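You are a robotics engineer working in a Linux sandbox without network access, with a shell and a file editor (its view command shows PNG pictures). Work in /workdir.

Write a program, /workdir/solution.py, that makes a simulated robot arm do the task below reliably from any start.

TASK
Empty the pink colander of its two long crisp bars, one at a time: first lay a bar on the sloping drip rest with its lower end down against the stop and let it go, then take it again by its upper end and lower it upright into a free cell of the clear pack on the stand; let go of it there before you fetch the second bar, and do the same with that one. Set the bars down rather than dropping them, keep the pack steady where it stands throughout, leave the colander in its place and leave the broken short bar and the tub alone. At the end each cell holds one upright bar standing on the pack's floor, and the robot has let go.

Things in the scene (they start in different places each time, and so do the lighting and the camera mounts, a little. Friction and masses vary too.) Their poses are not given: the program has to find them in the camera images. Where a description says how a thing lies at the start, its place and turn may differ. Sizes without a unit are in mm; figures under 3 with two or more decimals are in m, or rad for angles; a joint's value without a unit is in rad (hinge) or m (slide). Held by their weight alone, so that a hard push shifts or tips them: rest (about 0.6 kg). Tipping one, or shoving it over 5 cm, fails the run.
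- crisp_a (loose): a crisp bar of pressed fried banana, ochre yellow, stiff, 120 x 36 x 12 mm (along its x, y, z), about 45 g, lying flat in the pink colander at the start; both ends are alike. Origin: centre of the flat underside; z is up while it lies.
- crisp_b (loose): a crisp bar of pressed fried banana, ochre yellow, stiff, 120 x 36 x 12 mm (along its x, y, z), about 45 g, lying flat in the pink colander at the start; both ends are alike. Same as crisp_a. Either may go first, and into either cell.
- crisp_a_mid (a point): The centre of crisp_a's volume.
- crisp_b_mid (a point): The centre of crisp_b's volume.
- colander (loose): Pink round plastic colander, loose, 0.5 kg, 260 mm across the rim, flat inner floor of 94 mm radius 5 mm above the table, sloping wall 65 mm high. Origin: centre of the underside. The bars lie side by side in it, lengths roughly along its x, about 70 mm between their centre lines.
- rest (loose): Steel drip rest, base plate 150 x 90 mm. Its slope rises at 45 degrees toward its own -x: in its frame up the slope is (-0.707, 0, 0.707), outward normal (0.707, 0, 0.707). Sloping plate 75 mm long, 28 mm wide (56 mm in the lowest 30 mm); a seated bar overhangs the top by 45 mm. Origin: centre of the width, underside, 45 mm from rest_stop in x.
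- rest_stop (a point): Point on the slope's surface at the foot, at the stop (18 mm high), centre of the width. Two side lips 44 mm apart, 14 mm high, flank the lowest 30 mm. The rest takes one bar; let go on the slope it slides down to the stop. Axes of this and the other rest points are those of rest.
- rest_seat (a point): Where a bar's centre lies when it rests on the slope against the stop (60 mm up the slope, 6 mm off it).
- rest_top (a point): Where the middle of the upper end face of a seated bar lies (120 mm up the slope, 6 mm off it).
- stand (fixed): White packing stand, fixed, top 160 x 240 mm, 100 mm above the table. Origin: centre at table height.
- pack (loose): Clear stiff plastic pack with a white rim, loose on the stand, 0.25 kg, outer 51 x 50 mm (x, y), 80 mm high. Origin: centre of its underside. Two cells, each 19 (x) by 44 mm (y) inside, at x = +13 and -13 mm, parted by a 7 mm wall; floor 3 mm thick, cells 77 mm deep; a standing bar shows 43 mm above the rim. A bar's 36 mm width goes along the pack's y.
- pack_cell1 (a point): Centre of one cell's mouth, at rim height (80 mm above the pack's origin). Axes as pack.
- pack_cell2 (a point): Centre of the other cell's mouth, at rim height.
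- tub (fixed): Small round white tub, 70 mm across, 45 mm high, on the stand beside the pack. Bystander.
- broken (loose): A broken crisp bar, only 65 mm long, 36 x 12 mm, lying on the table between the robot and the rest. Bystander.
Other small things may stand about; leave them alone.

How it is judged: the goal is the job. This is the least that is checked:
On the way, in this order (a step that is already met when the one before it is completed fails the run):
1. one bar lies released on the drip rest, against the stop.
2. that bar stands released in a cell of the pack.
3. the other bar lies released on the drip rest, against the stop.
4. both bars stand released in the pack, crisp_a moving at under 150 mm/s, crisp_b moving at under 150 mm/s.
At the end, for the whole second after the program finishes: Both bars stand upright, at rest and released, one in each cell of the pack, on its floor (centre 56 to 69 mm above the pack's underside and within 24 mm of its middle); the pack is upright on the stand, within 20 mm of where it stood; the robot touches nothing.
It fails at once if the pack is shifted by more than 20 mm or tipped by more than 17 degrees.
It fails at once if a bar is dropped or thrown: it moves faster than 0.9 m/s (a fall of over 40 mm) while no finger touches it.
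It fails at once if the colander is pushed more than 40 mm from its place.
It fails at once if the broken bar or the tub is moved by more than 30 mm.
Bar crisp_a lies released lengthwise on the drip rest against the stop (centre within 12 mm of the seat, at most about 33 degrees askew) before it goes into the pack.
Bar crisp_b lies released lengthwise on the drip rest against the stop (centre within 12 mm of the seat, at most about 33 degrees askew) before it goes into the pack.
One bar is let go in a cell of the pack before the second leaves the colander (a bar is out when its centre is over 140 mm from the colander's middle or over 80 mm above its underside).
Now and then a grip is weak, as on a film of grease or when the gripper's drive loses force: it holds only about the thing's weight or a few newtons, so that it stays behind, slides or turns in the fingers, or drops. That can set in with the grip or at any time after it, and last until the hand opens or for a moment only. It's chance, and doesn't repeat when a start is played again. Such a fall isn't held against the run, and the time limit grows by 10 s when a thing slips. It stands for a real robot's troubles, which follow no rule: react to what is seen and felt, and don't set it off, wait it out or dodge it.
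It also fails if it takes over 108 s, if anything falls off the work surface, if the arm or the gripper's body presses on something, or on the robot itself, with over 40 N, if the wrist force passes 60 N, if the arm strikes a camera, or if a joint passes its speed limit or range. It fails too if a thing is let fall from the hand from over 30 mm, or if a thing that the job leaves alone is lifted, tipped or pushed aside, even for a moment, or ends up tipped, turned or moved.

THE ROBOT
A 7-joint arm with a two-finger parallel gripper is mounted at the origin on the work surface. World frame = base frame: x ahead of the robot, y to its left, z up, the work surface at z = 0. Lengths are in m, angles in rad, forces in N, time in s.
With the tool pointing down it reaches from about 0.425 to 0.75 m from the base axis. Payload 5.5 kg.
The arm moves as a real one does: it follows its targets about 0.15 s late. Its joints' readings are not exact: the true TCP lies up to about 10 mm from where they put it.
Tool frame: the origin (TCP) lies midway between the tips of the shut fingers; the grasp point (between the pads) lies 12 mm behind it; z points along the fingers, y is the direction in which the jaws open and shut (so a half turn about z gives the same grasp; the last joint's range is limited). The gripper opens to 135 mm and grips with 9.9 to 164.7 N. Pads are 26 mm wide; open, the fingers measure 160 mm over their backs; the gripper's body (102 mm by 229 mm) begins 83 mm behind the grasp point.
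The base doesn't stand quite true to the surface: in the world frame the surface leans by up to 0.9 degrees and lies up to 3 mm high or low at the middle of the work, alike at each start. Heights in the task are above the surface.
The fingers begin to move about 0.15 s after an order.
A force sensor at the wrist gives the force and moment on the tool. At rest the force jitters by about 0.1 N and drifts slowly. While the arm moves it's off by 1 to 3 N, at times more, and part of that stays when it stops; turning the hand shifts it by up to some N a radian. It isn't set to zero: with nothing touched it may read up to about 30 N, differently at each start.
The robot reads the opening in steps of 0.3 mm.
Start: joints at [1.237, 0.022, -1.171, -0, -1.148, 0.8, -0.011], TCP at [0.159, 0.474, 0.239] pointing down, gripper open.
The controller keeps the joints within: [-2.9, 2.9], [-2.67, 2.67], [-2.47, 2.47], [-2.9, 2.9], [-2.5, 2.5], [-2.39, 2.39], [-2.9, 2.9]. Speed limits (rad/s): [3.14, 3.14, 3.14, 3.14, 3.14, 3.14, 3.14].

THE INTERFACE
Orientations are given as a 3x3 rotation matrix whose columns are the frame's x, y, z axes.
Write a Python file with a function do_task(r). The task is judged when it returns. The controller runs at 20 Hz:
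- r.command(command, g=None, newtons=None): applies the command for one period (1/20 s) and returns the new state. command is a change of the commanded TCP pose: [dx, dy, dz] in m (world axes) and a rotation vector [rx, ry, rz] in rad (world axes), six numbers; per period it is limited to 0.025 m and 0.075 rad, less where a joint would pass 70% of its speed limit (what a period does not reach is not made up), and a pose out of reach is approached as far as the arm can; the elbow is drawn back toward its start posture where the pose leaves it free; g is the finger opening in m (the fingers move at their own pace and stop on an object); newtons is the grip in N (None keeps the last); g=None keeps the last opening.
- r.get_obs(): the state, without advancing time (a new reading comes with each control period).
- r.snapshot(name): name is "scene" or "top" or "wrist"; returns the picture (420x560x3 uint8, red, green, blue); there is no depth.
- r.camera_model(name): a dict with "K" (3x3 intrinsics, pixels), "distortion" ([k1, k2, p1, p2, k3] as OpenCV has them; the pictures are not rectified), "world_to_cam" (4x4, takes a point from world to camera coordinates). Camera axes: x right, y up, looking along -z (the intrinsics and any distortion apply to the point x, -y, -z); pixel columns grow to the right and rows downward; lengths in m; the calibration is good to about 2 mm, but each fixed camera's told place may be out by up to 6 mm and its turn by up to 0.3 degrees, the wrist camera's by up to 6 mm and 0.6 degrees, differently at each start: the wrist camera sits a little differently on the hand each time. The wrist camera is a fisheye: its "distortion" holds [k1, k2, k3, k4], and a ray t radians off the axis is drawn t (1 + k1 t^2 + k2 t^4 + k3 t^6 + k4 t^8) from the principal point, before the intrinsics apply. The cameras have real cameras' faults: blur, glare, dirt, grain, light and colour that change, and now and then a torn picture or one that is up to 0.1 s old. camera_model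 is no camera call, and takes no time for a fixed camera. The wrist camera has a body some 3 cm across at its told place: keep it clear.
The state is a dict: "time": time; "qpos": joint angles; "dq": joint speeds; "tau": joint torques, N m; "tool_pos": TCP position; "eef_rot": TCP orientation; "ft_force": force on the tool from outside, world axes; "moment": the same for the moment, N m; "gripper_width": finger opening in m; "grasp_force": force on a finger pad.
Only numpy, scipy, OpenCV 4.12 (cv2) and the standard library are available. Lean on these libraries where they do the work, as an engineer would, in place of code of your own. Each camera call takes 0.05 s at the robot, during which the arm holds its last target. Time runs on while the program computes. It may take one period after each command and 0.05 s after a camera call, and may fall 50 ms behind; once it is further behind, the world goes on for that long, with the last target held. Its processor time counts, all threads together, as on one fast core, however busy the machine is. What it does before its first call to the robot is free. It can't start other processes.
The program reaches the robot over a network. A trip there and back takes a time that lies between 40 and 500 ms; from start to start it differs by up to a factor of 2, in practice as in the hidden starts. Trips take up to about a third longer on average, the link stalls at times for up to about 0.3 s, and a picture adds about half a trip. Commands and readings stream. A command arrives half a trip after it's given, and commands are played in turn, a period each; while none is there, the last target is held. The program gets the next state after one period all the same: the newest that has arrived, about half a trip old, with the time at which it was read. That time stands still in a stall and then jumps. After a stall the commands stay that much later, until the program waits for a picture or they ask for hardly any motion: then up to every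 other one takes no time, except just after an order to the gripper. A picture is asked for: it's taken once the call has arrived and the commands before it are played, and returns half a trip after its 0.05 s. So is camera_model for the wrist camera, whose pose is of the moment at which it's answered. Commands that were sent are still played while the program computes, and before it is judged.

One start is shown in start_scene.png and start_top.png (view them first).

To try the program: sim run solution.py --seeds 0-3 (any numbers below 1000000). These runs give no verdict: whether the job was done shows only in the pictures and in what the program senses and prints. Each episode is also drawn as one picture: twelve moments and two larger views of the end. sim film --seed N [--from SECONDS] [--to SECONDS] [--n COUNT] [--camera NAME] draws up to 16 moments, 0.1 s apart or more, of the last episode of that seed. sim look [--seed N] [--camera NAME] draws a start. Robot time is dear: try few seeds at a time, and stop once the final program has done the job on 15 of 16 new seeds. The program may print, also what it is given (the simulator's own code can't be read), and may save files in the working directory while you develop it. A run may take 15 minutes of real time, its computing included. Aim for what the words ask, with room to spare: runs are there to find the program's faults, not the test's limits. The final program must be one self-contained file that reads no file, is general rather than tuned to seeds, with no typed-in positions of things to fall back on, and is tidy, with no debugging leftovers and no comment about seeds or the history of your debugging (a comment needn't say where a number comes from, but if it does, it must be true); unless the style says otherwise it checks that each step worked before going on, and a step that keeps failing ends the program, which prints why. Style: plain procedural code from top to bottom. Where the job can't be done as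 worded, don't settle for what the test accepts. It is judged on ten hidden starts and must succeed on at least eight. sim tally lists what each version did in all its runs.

```bash
cd /workdir; ls -la; sim --help; nproc; python3 -c "import sys; print(sys.version)"; pip list 2>/dev/null
```

View /workdir/start_scene.png

View /workdir/start_top.png

```text
total 604
drwxr-xr-x  3 agent agent   4096 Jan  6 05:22 .
drwxr-xr-x 23 root  root    4096 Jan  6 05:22 ..
drwxr-xr-x  2 agent agent   4096 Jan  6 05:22 pics
-rw-r--r--  1 agent agent 291909 Jan  1  1970 start_scene.png
-rw-r--r--  1 agent agent 310679 Jan  1  1970 start_top.png
usage: sim [-h] {run,look,film,tally} ...

positional arguments:
  {run,look,film,tally}

options:
  -h, --help            show this help message and exit
4
3.13.15 (main, Aug  5 2026, 12:25:43) [GCC 15.3.0]
```

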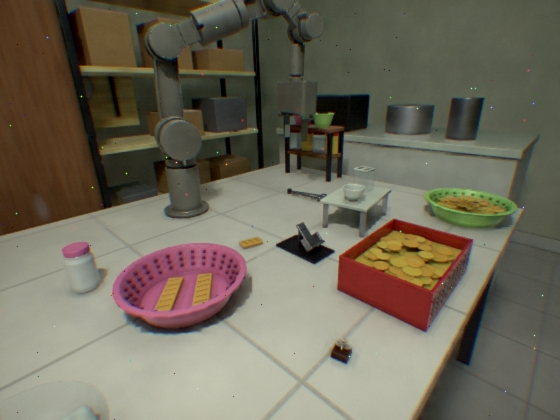

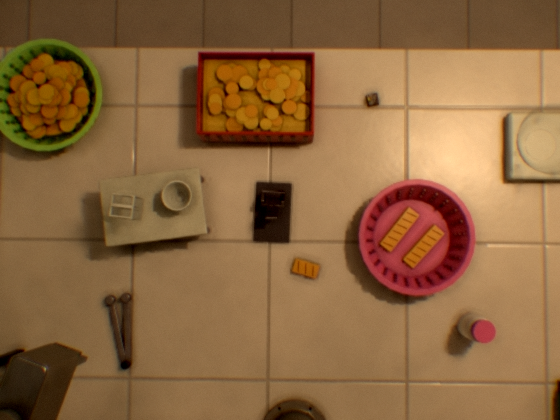

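```bash
cd /workdir; for c in run look film tally; do sim $c --help; done; ls pics; python3 -c "import numpy, scipy, cv2; print(numpy.__version__, scipy.__version__, cv2.__version__)"; python3 -c "import matplotlib"; python3 -c "import PIL"
```

```text
usage: sim run [-h] [--seeds SEEDS] [--film] program

positional arguments:
  program

options:
  -h, --help     show this help message and exit
  --seeds SEEDS
  --film
usage: sim look [-h] [--seed SEED] [--camera CAMERA]

options:
  -h, --help       show this help message and exit
  --seed SEED
  --camera CAMERA
usage: sim film [-h] [--seed SEED] [--from START] [--to STOP] [--n N]
                [--camera CAMERA]

options:
  -h, --help       show this help message and exit
  --seed SEED
  --from START
  --to STOP
  --n N
  --camera CAMERA
usage: sim tally [-h] [program]

positional arguments:
  program

options:
  -h, --help  show this help message and exit
2.3.5 1.16.1 4.12.0
Traceback (most recent call last):
  File "<string>", line 1, in <module>
    import matplotlib
ModuleNotFoundError: No module named 'matplotlib'
```

```bash
cd /workdir; mkdir -p d; cat > probe0.py <<'E'
import numpy as np, cv2, pickle, time, os
def do_task(r):
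    np.set_printoptions(precision=4, suppress=True)
    o=r.get_obs(); print(o)
    out={'obs':o}
    for n in ['scene','top','wrist']:
        im=r.snapshot(n); m=r.camera_model(n); print(n,m, r.get_obs()['time'])
        out[n]=(im,m)
    k=len([f for f in os.listdir('d') if f.startswith('p0_')])
    pickle.dump(out,open('d/p0_%d_%d.pkl'%(k,int(time.time()*1000)%100000),'wb'))
E
time sim run probe0.py --seeds 0-1; ls d pics
```

```bash
cd /workdir; for s in 1 2 3 4 5 6; do sim look --seed $s --camera top; done; ls pics
```

```text
seed 0: ran (2.51 s)
  peaks (forces smoothed over 0.04 s; joint_speed as a share of its limit): {'wrist_N': 0.03, 'joint_speed': 0.0}
  printed:
    {'time': 0.0, 'qpos': array([ 1.2366,  0.023 , -1.1715,  0.0001, -1.1481,  0.8002, -0.0114]), 'dq': array([-0.0006, -0.0003, -0.0005,  0.0002,  0.    ,  0.0007,  0.0001]), 'tau': array([  0.3031, -40.5141,  47.1956,  -2.0414,   5.5632,   0.0699,
             0.0562]), 'tool_pos': array([0.1585, 0.4739, 0.238 ]), 'eef_rot': array([[-0.3172, -0.9483, -0.0005],
           [-0.9483,  0.3172, -0.0011],
           [ 0.0012,  0.0001, -1.    ]]), 'ft_force': array([  6.9599,  13.6047, -22.8024]), 'moment': array([ 0.6012, -0.0659,  0.1429]), 'grasp_force': 0.0, 'gripper_width': 0.13515}
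    scene {'K': array([[303.6075,   0.    , 281.7342],
           [  0.    , 303.6075, 205.93  ],
           [  0.    ,   0.    ,   1.    ]]), 'distortion': array([0., 0., 0., 0., 0.]), 'world_to_cam': array([[ 0.7442,  0.6679,  0.0049, -0.3852],
           [-0.2638,  0.2872,  0.9208,  0.0224],
           [ 0.6136, -0.6866,  0.39  , -1.1911],
           [ 0.    ,  0.    ,  0.    ,  1.    ]])} 0.2417
    top {'K': array([[532.4667,   0.    , 284.9833],
           [  0.    , 532.4667, 223.5   ],
           [  0.    ,   0.    ,   1.    ]]), 'distortion': array([-0.0007,  0.    ,  0.    ,  0.    ,  0.    ]), 'world_to_cam': array([[-0.0074, -0.9999,  0.0068, -0.001 ],
           [ 0.9965, -0.0068,  0.0829, -0.5281],
           [-0.0829,  0.0074,  0.9965, -1.3077],
           [ 0.    ,  0.    ,  0.    ,  1.    ]])} 0.5667
    wrist {'K': array([[215.852 ,   0.    , 279.1535],
           [  0.    , 215.845 , 218.145 ],
           [  0.    ,   0.    ,   1.    ]]), 'distortion': array([-0.0226,  0.0027, -0.0017, -0.    ]), 'world_to_cam': array([[-0.9486,  0.3165, -0.0001,  0.0172],
           [-0.3012, -0.9028, -0.3071,  0.5145],
           [-0.0973, -0.2913,  0.9517, -0.2888],
           [ 0.    ,  0.    ,  0.    ,  1.    ]])} 1.1167
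seed 1: ran (2.17 s)
  peaks (forces smoothed over 0.04 s; joint_speed as a share of its limit): {'wrist_N': 0.03, 'joint_speed': 0.0}
  printed:
    {'time': 0.0, 'qpos': array([ 1.2366,  0.023 , -1.1716,  0.0001, -1.1481,  0.8002, -0.0114]), 'dq': array([-0.0005, -0.    ,  0.0008,  0.0008,  0.0001,  0.0002,  0.0003]), 'tau': array([  0.3114, -40.4527,  47.2251,  -1.9683,   5.6179,   0.0935,
             0.0553]), 'tool_pos': array([0.1585, 0.4738, 0.238 ]), 'eef_rot': array([[-0.3172, -0.9484, -0.0005],
           [-0.9484,  0.3172, -0.0012],
           [ 0.0013,  0.0001, -1.    ]]), 'ft_force': array([  2.0889, -12.8074,  -5.8755]), 'moment': array([ 0.0213, -0.0725,  0.1547]), 'grasp_force': 0.0, 'gripper_width': 0.13515}
    scene {'K': array([[303.6075,   0.    , 281.7342],
           [  0.    , 303.6075, 205.93  ],
           [  0.    ,   0.    ,   1.    ]]), 'distortion': array([0., 0., 0., 0., 0.]), 'world_to_cam': array([[ 0.7566,  0.6538,  0.0115, -0.3965],
           [-0.2345,  0.2549,  0.9381,  0.0085],
           [ 0.6104, -0.7124,  0.3462, -1.187 ],
           [ 0.    ,  0.    ,  0.    ,  1.    ]])} 0.175
    top {'K': array([[532.4667,   0.    , 284.9833],
           [  0.    , 532.4667, 223.5   ],
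           [  0.    ,   0.    ,   1.    ]]), 'distortion': array([-0.0007,  0.    ,  0.    ,  0.    ,  0.    ]), 'world_to_cam': array([[-0.0201, -0.9998,  0.0022,  0.0209],
           [ 0.9956, -0.0198,  0.092 , -0.5239],
           [-0.0919,  0.004 ,  0.9958, -1.3253],
           [ 0.    ,  0.    ,  0.    ,  1.    ]])} 0.425
    wrist {'K': array([[215.852 ,   0.    , 279.1535],
           [  0.    , 215.845 , 218.145 ],
           [  0.    ,   0.    ,   1.    ]]), 'distortion': array([-0.0226,  0.0027, -0.0017, -0.    ]), 'world_to_cam': array([[-0.9486,  0.3165, -0.0001,  0.0172],
           [-0.3012, -0.9028, -0.3071,  0.5145],
           [-0.0973, -0.2913,  0.9517, -0.2888],
           [ 0.    ,  0.    ,  0.    ,  1.    ]])} 0.8
2 run
d:
p0_0_3514.pkl
p0_1_3545.pkl

pics:

real	0m2.735s
user	0m0.011s
sys	0m0.011s
```

```text
picture: /workdir/pics/look_1.png
picture: /workdir/pics/look_2.png
picture: /workdir/pics/look_3.png
picture: /workdir/pics/look_4.png
picture: /workdir/pics/look_5.png
picture: /workdir/pics/look_6.png
look_1.png
look_2.png
look_3.png
look_4.png
look_5.png
look_6.png
```

```bash
cd /workdir; python3 -c "
import cv2,numpy as np,pickle,glob
ims=[cv2.imread('pics/look_%d.png'%i) for i in range(1,7)]
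print(ims[0].shape)
cv2.imwrite('d/m.png',np.vstack([np.hstack(ims[:3]),np.hstack(ims[3:])]))
rows=[]
for f in sorted(glob.glob('d/p0*')):
    d=pickle.load(open(f,'rb')); rows.append(np.hstack([d[n][0][...,::-1] for n in ['scene','top','wrist']]))
    o=d['obs']; T=np.eye(4);T[:3,:3]=o['eef_rot'];T[:3,3]=o['tool_pos']
    print(np.round(np.linalg.inv(T)@np.linalg.inv(d['wrist'][1]['world_to_cam']),4))
cv2.imwrite('d/m2.png',np.vstack(rows))
"
```

View /workdir/d/m.png

View /workdir/d/m2.png

```text
(420, 560, 3)
[[ 8.000e-04  9.513e-01  3.083e-01  9.890e-02]
 [ 1.000e+00 -8.000e-04 -1.000e-04 -1.690e-02]
 [ 2.000e-04  3.083e-01 -9.513e-01 -1.947e-01]
 [ 0.000e+00  0.000e+00  0.000e+00  1.000e+00]]
[[ 8.000e-04  9.513e-01  3.084e-01  9.890e-02]
 [ 1.000e+00 -8.000e-04 -1.000e-04 -1.690e-02]
 [ 2.000e-04  3.084e-01 -9.513e-01 -1.947e-01]
 [ 0.000e+00  0.000e+00  0.000e+00  1.000e+00]]
```

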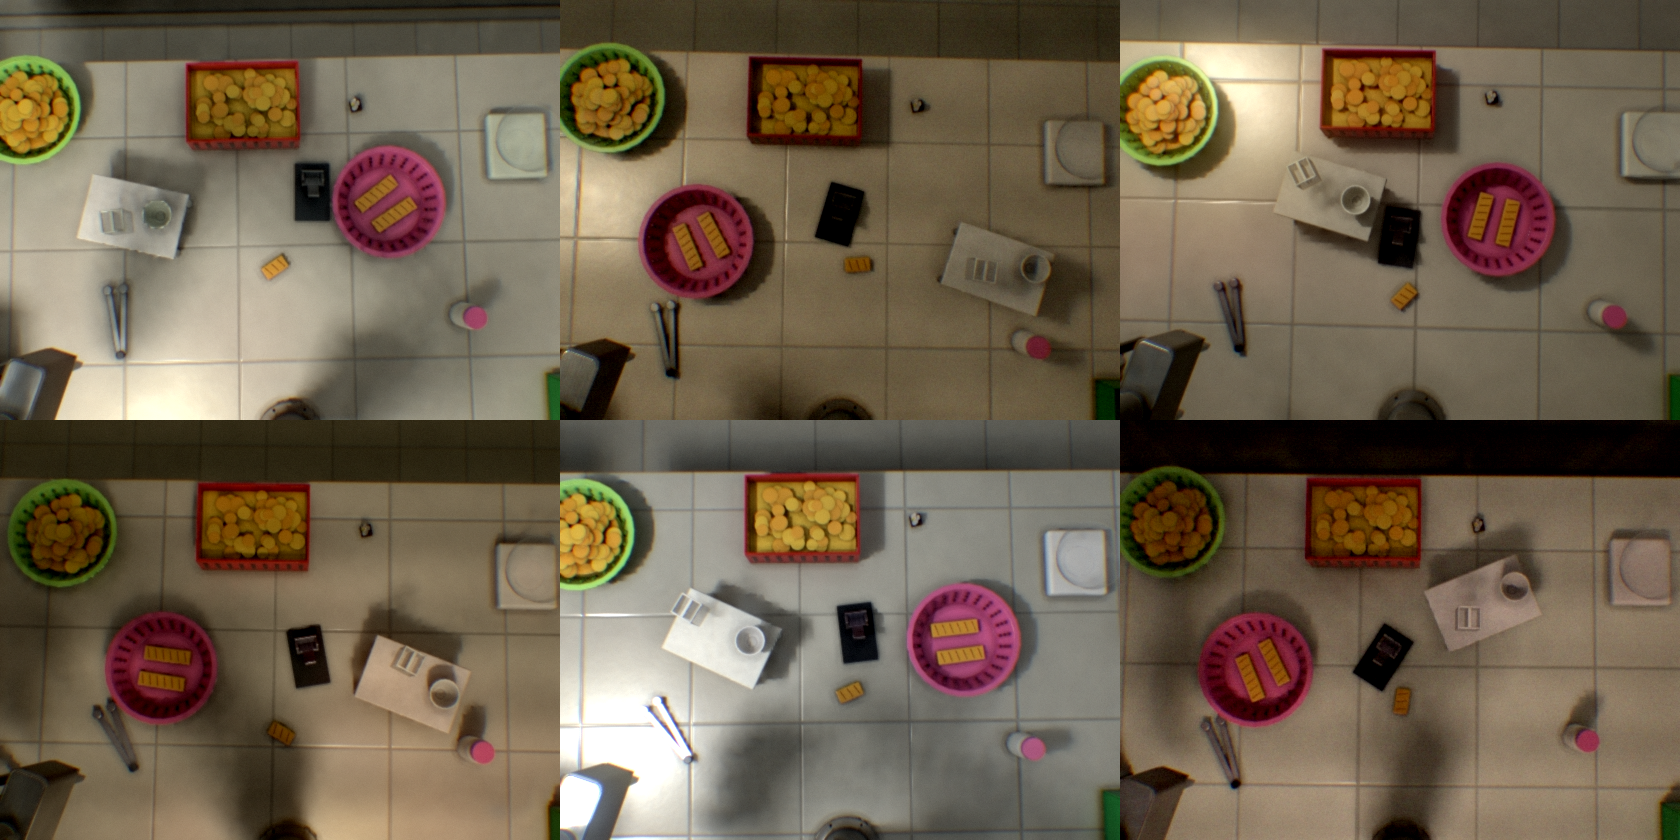

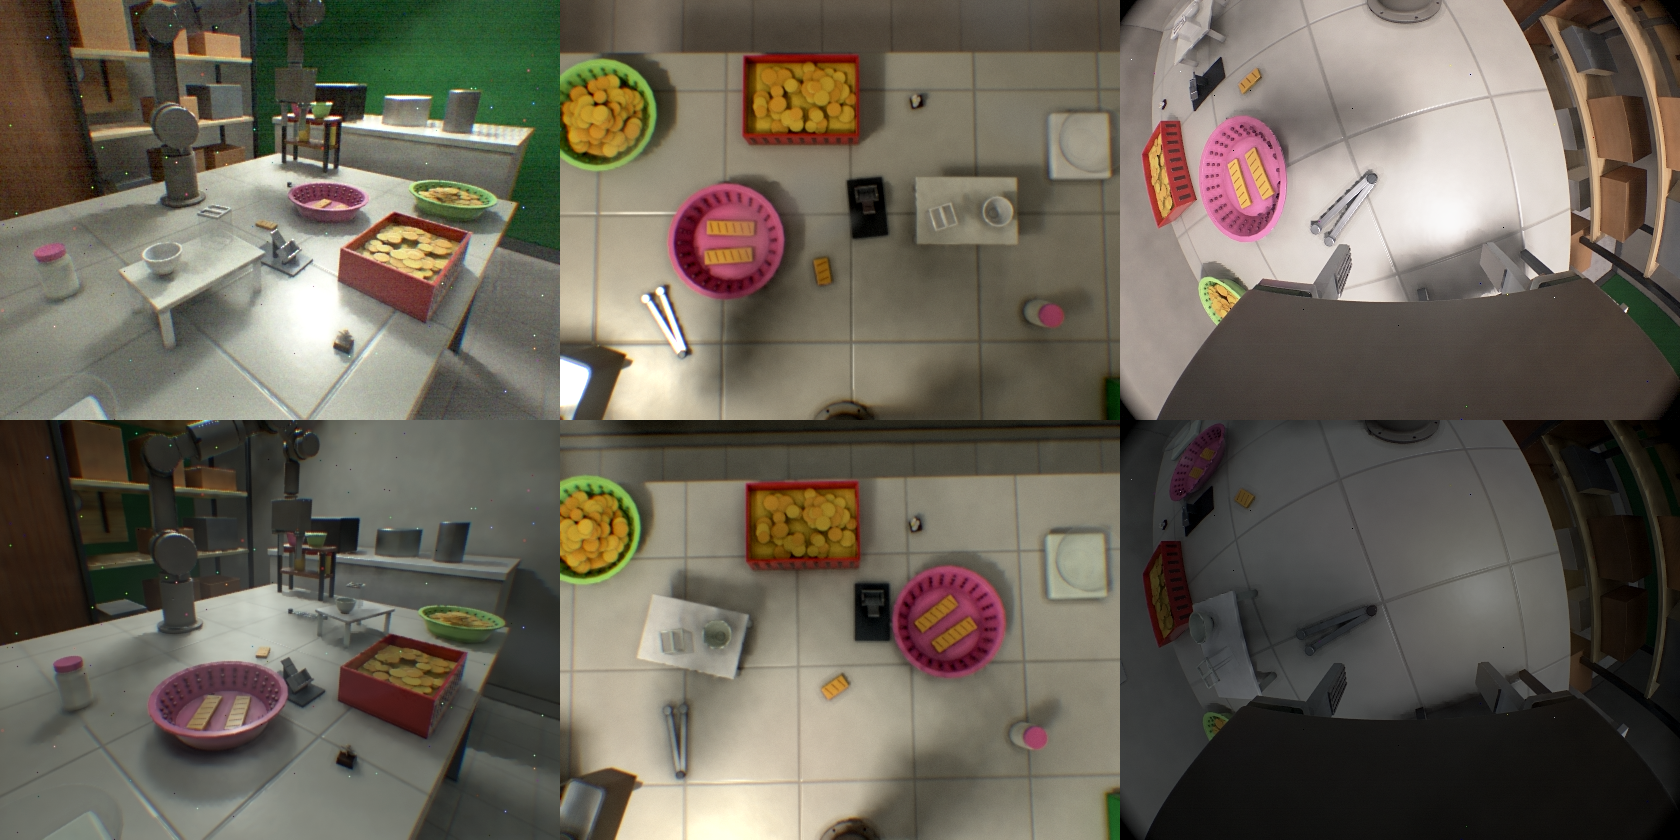

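```bash
cd /workdir; for s in $(seq 7 26); do sim look --seed $s --camera top >/dev/null; done; python3 -c "
import cv2,numpy as np
ims=[cv2.imread('pics/look_%d.png'%i)[100:340,40:520] for i in range(7,27)]
for i,im in enumerate(ims): cv2.putText(im,str(i+7),(5,20),0,0.7,(255,255,0),2)
cv2.imwrite('d/m.png',np.vstack([np.hstack(ims[i:i+4]) for i in range(0,20,4)]))
import pickle,glob
d=pickle.load(open(sorted(glob.glob('d/p0*'))[0],'rb'))
m=d['top'][1];T=np.linalg.inv(m['world_to_cam']);K=m['K']
for u,v,z in [(167,241,.065),(170,229,.017),(168,256,.017),(307,207,0.005),(383,217,.18),(438,211,.145),(242,143,0.0)]:
    dd=T[:3,:3]@[(u-K[0,2])/K[0,0],-(v-K[1,2])/K[1,1],-1]; print(T[:3,3]+dd*(z-T[2,3])/dd[2])
"
```

View /workdir/d/m.png

```text
[0.48417598 0.27968843 0.065     ]
[0.51663922 0.28280881 0.017     ]
[0.449259   0.28707411 0.017     ]
[ 0.57109123 -0.06107233  0.005     ]
[ 0.52782613 -0.21978637  0.18      ]
[ 0.5439856  -0.35208179  0.145     ]
[0.73819905 0.1039554  0.        ]
```

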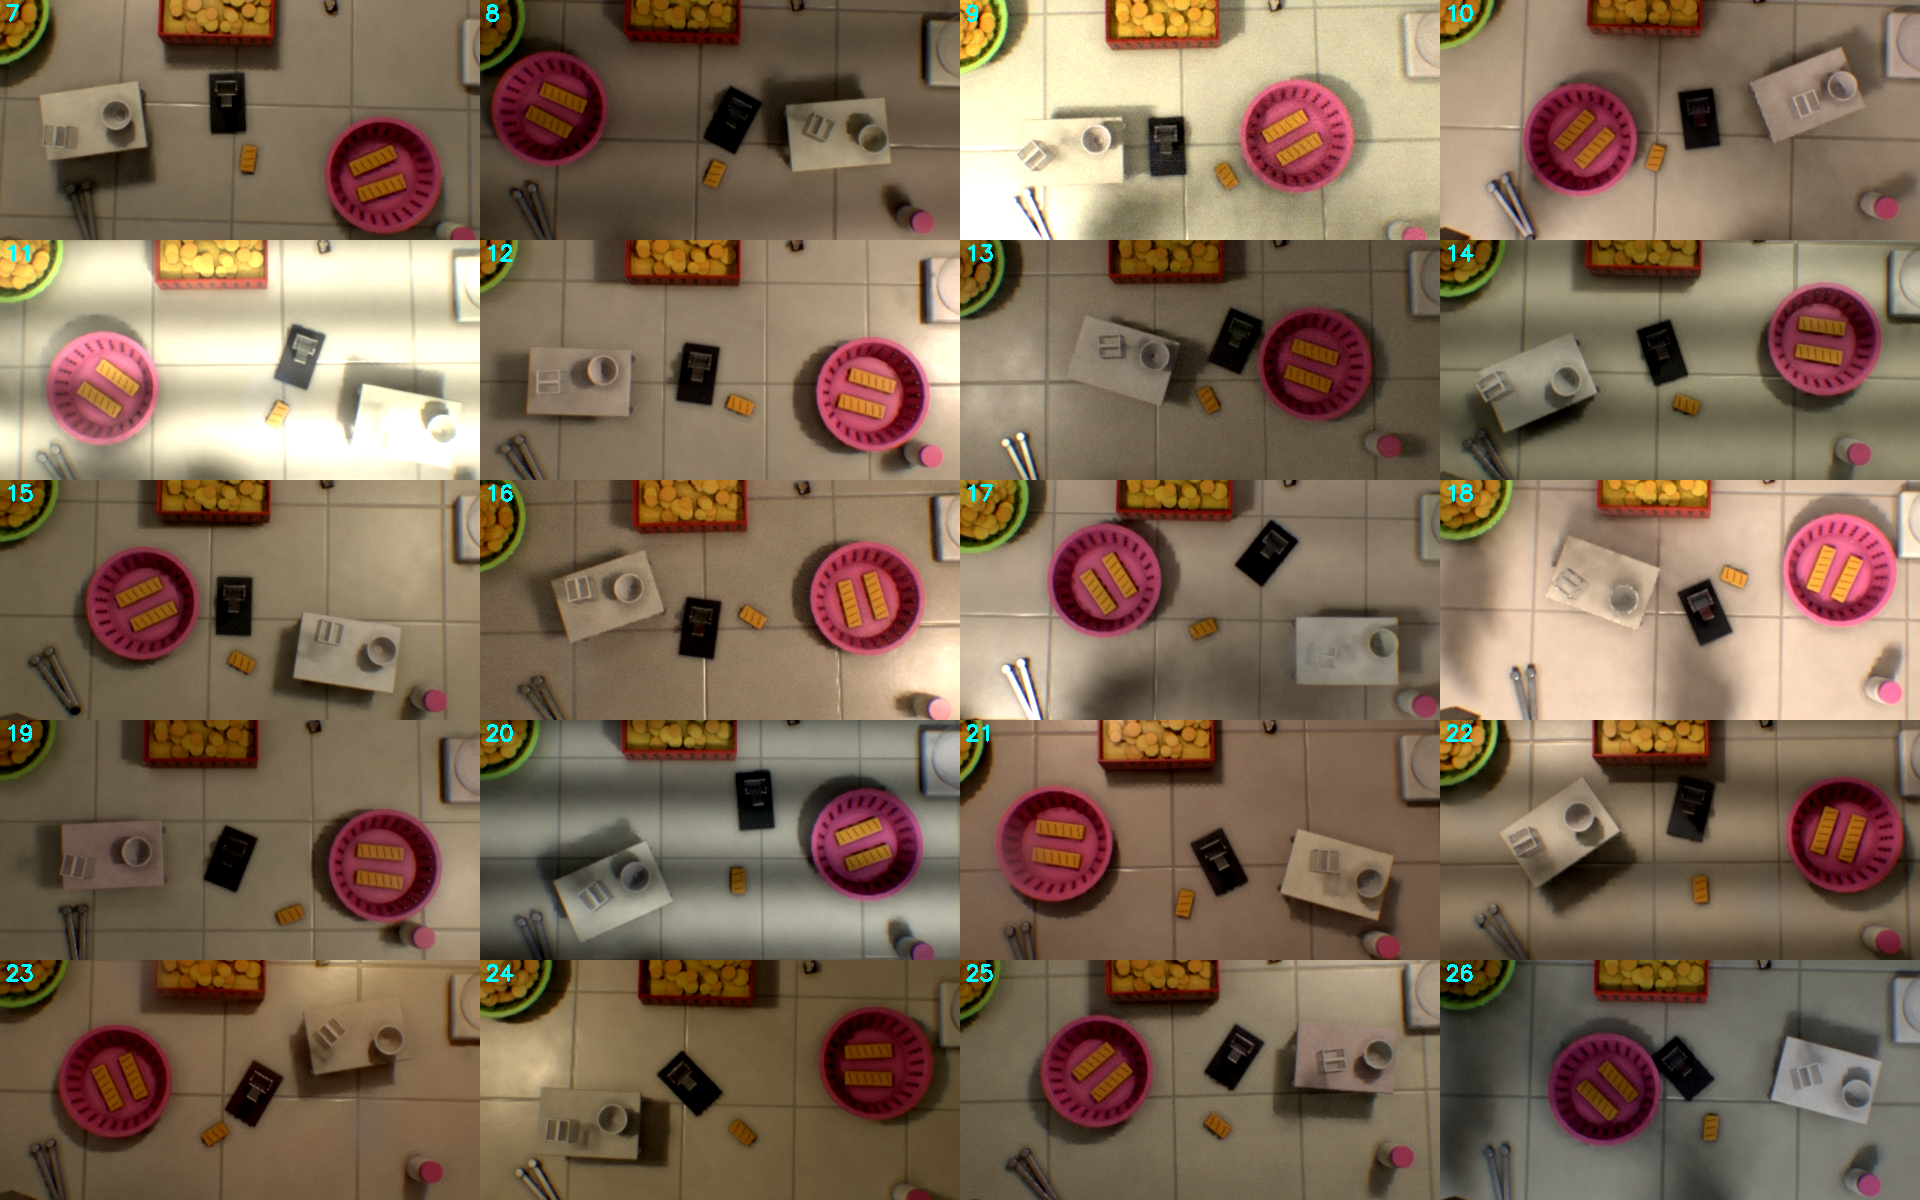

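```bash
cd /workdir; cat > probe1.py <<'E'
import numpy as np, cv2, pickle, time, os
from scipy.spatial.transform import Rotation as Rot
def down(yaw,tilt=0):
    # tool x points along -heading (camera on the near side); tilt>0 points the fingers along heading
    R=np.array([[-1,0,0],[0,1,0],[0,0,-1.]])
    return Rot.from_euler('z',yaw).as_matrix()@Rot.from_euler('y',-tilt).as_matrix()@R
def do_task(r):
    np.set_printoptions(precision=4, suppress=True)
    o=r.get_obs(); S={'p':o['tool_pos'].copy(),'R':o['eef_rot'].copy()}
    log=[];shots=[]
    def step(c,g=None):
        o=r.command(c,g); log.append((o,S['p'].copy(),S['R'].copy())); return o
    def move(p,R,g=None,v=0.3,w=1.0):
        p=np.array(p,float);d=p-S['p'];rv=Rot.from_matrix(R@S['R'].T).as_rotvec()
        n=int(max(np.linalg.norm(d)/v,np.linalg.norm(rv)/w,0.3)*1.5*20)+1
        s=np.linspace(0,1,n+1);s=3*s*s-2*s**3
        for ds in np.diff(s):
            S['p']=S['p']+d*ds;S['R']=Rot.from_rotvec(rv*ds).as_matrix()@S['R']
            step(np.r_[d*ds,rv*ds],g)
    def shot(tag,n=10,names=('wrist',)):
        for i in range(n): o=step(np.zeros(6))
        for nm in names:
            im=r.snapshot(nm);m=r.camera_model(nm);o=r.get_obs()
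            shots.append((tag,nm,im,m,o))
        print(tag,round(o['time'],2),o['tool_pos']-S['p'],Rot.from_matrix(o['eef_rot']@S['R'].T).as_rotvec(),o['qpos'],o['ft_force'])
    shot('start',0,('top','scene','wrist'))
    move([0.485,0.285,0.2],down(0.5));shot('col')
    move([0.485,0.285,0.1],down(np.pi/2),0.06);shot('col2')
    move([0.485,0.285,0.25],down(0.5))
    move([0.57,-0.06,0.25],down(0.07),0.0);shot('rest',20,('wrist','scene'))
    move([0.57,-0.06,0.13],down(0.07),0.06);shot('rest2',20)
    move([0.60,-0.06,0.15],down(0.07,-0.6),0.135);shot('rest3',20)
    move([0.50,-0.06,0.15],down(0.07,0.78),0.036);shot('rest4',20)
    move([0.50,-0.06,0.32],down(0.07))
    move([0.53,-0.22,0.32],down(0.07),0.135);shot('pack',20,('wrist','scene'))
    move([0.53,-0.22,0.22],down(0.07));shot('pack2')
    move([0.53,-0.22,0.22],down(1.3));shot('pack3')
    move([0.53,-0.22,0.22],down(-1.3));shot('pack4')
    move([0.53,-0.22,0.22],down(-2.7));shot('pack5')
    pickle.dump((log,shots),open('d/p1.pkl','wb'))
E
time sim run probe1.py --seeds 0; python3 -c "
import cv2,numpy as np,pickle
log,shots=pickle.load(open('d/p1.pkl','rb'))
ims=[s[2][...,::-1].copy() for s in shots if s[0]!='start'][:12]
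cv2.imwrite('d/m.png',np.vstack([np.hstack(ims[i:i+3]) for i in range(0,12,3)]))
"
```

View /workdir/d/m.png

```text
seed 0: ran (38.57 s)
  peaks (forces smoothed over 0.04 s; joint_speed as a share of its limit): {'wrist_N': 2.88, 'joint_speed': 0.68}
  printed:
    start 1.12 [-0. -0. -0.] [-0.0001  0.      0.0001] [ 1.2366  0.023  -1.1716  0.0001 -1.1481  0.8002 -0.0114] [  6.9236  13.6914 -22.8142]
    col 4.06 [0.0001 0.0004 0.0005] [ 0.0007 -0.0011  0.0001] [ 0.5216  0.1825 -1.0947  0.0001 -1.0569  0.8062  0.0215] [  8.5199  12.6164 -22.7859]
    col2 6.75 [ 0.0003 -0.0002  0.0006] [ 0.0003 -0.0004 -0.0001] [ 0.5205  0.1872 -1.2923  0.0001 -1.0265  0.635  -1.0501] [  6.0931  13.8155 -22.6628]
    rest 12.08 [0.0002 0.0002 0.0006] [-0.0001 -0.0014 -0.    ] [-0.1144  0.2297 -0.9459  0.     -1.0388  0.9259 -0.1844] [  9.1431  11.4238 -22.7454]
    rest2 14.26 [0.0005 0.0002 0.0006] [-0.0002 -0.002  -0.    ] [-0.1144  0.2086 -1.2093  0.0001 -1.024   0.6977 -0.1844] [  9.0712  11.3392 -22.7557]
    rest3 16.77 [0.0001 0.0004 0.0005] [ 0.0001 -0.0017  0.0004] [-0.0526  1.1574 -0.1665 -0.1035 -0.3698  2.04   -0.1789] [  8.5462  11.4151 -24.3903]
    rest4 20.42 [0.0001 0.0003 0.0005] [ 0.0001 -0.0016 -0.0001] [-0.6985 -1.0891 -2.3756  0.5364 -1.1891  0.0905 -0.7704] [  8.5875  11.3916 -20.5888]
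    pack 24.34 [-0.0004  0.0002  0.0006] [-0.0002 -0.0005 -0.0002] [-0.4033  0.2712 -0.7692  0.     -0.9858  1.1149 -0.4731] [  9.351   11.2398 -22.7393]
    pack2 25.95 [-0.0002 -0.0004  0.0006] [-0.0006 -0.0014 -0.0003] [-0.4042  0.2116 -1.0301  0.     -1.0196  0.8789 -0.4739] [  9.2712  11.4495 -22.5666]
    pack3 28.96 [0.0002 0.0005 0.0005] [ 0.0017 -0.0006  0.0003] [-0.4042  0.2179 -1.0203  0.0019 -1.0323  0.8712 -1.7038] [  6.8864  13.8288 -22.7499]
    pack4 33.97 [0.0001 0.0006 0.0002] [-0.001   0.0001  0.0002] [-0.4015  0.2193 -1.0179 -0.001  -1.0397  0.8644  0.898 ] [  7.4323   8.0955 -22.7684]
    pack5 37.17 [ 0.0012 -0.0003  0.0008] [-0.0023 -0.0011  0.0001] [-0.4015  0.2219 -1.0138 -0.0017 -1.0397  0.8644  2.2979] [  3.8348   9.2265 -22.6723]
seed 0 drawn, picture: /workdir/pics/film_3_0.png
1 run

real	0m19.104s
user	0m0.017s
sys	0m0.009s
```

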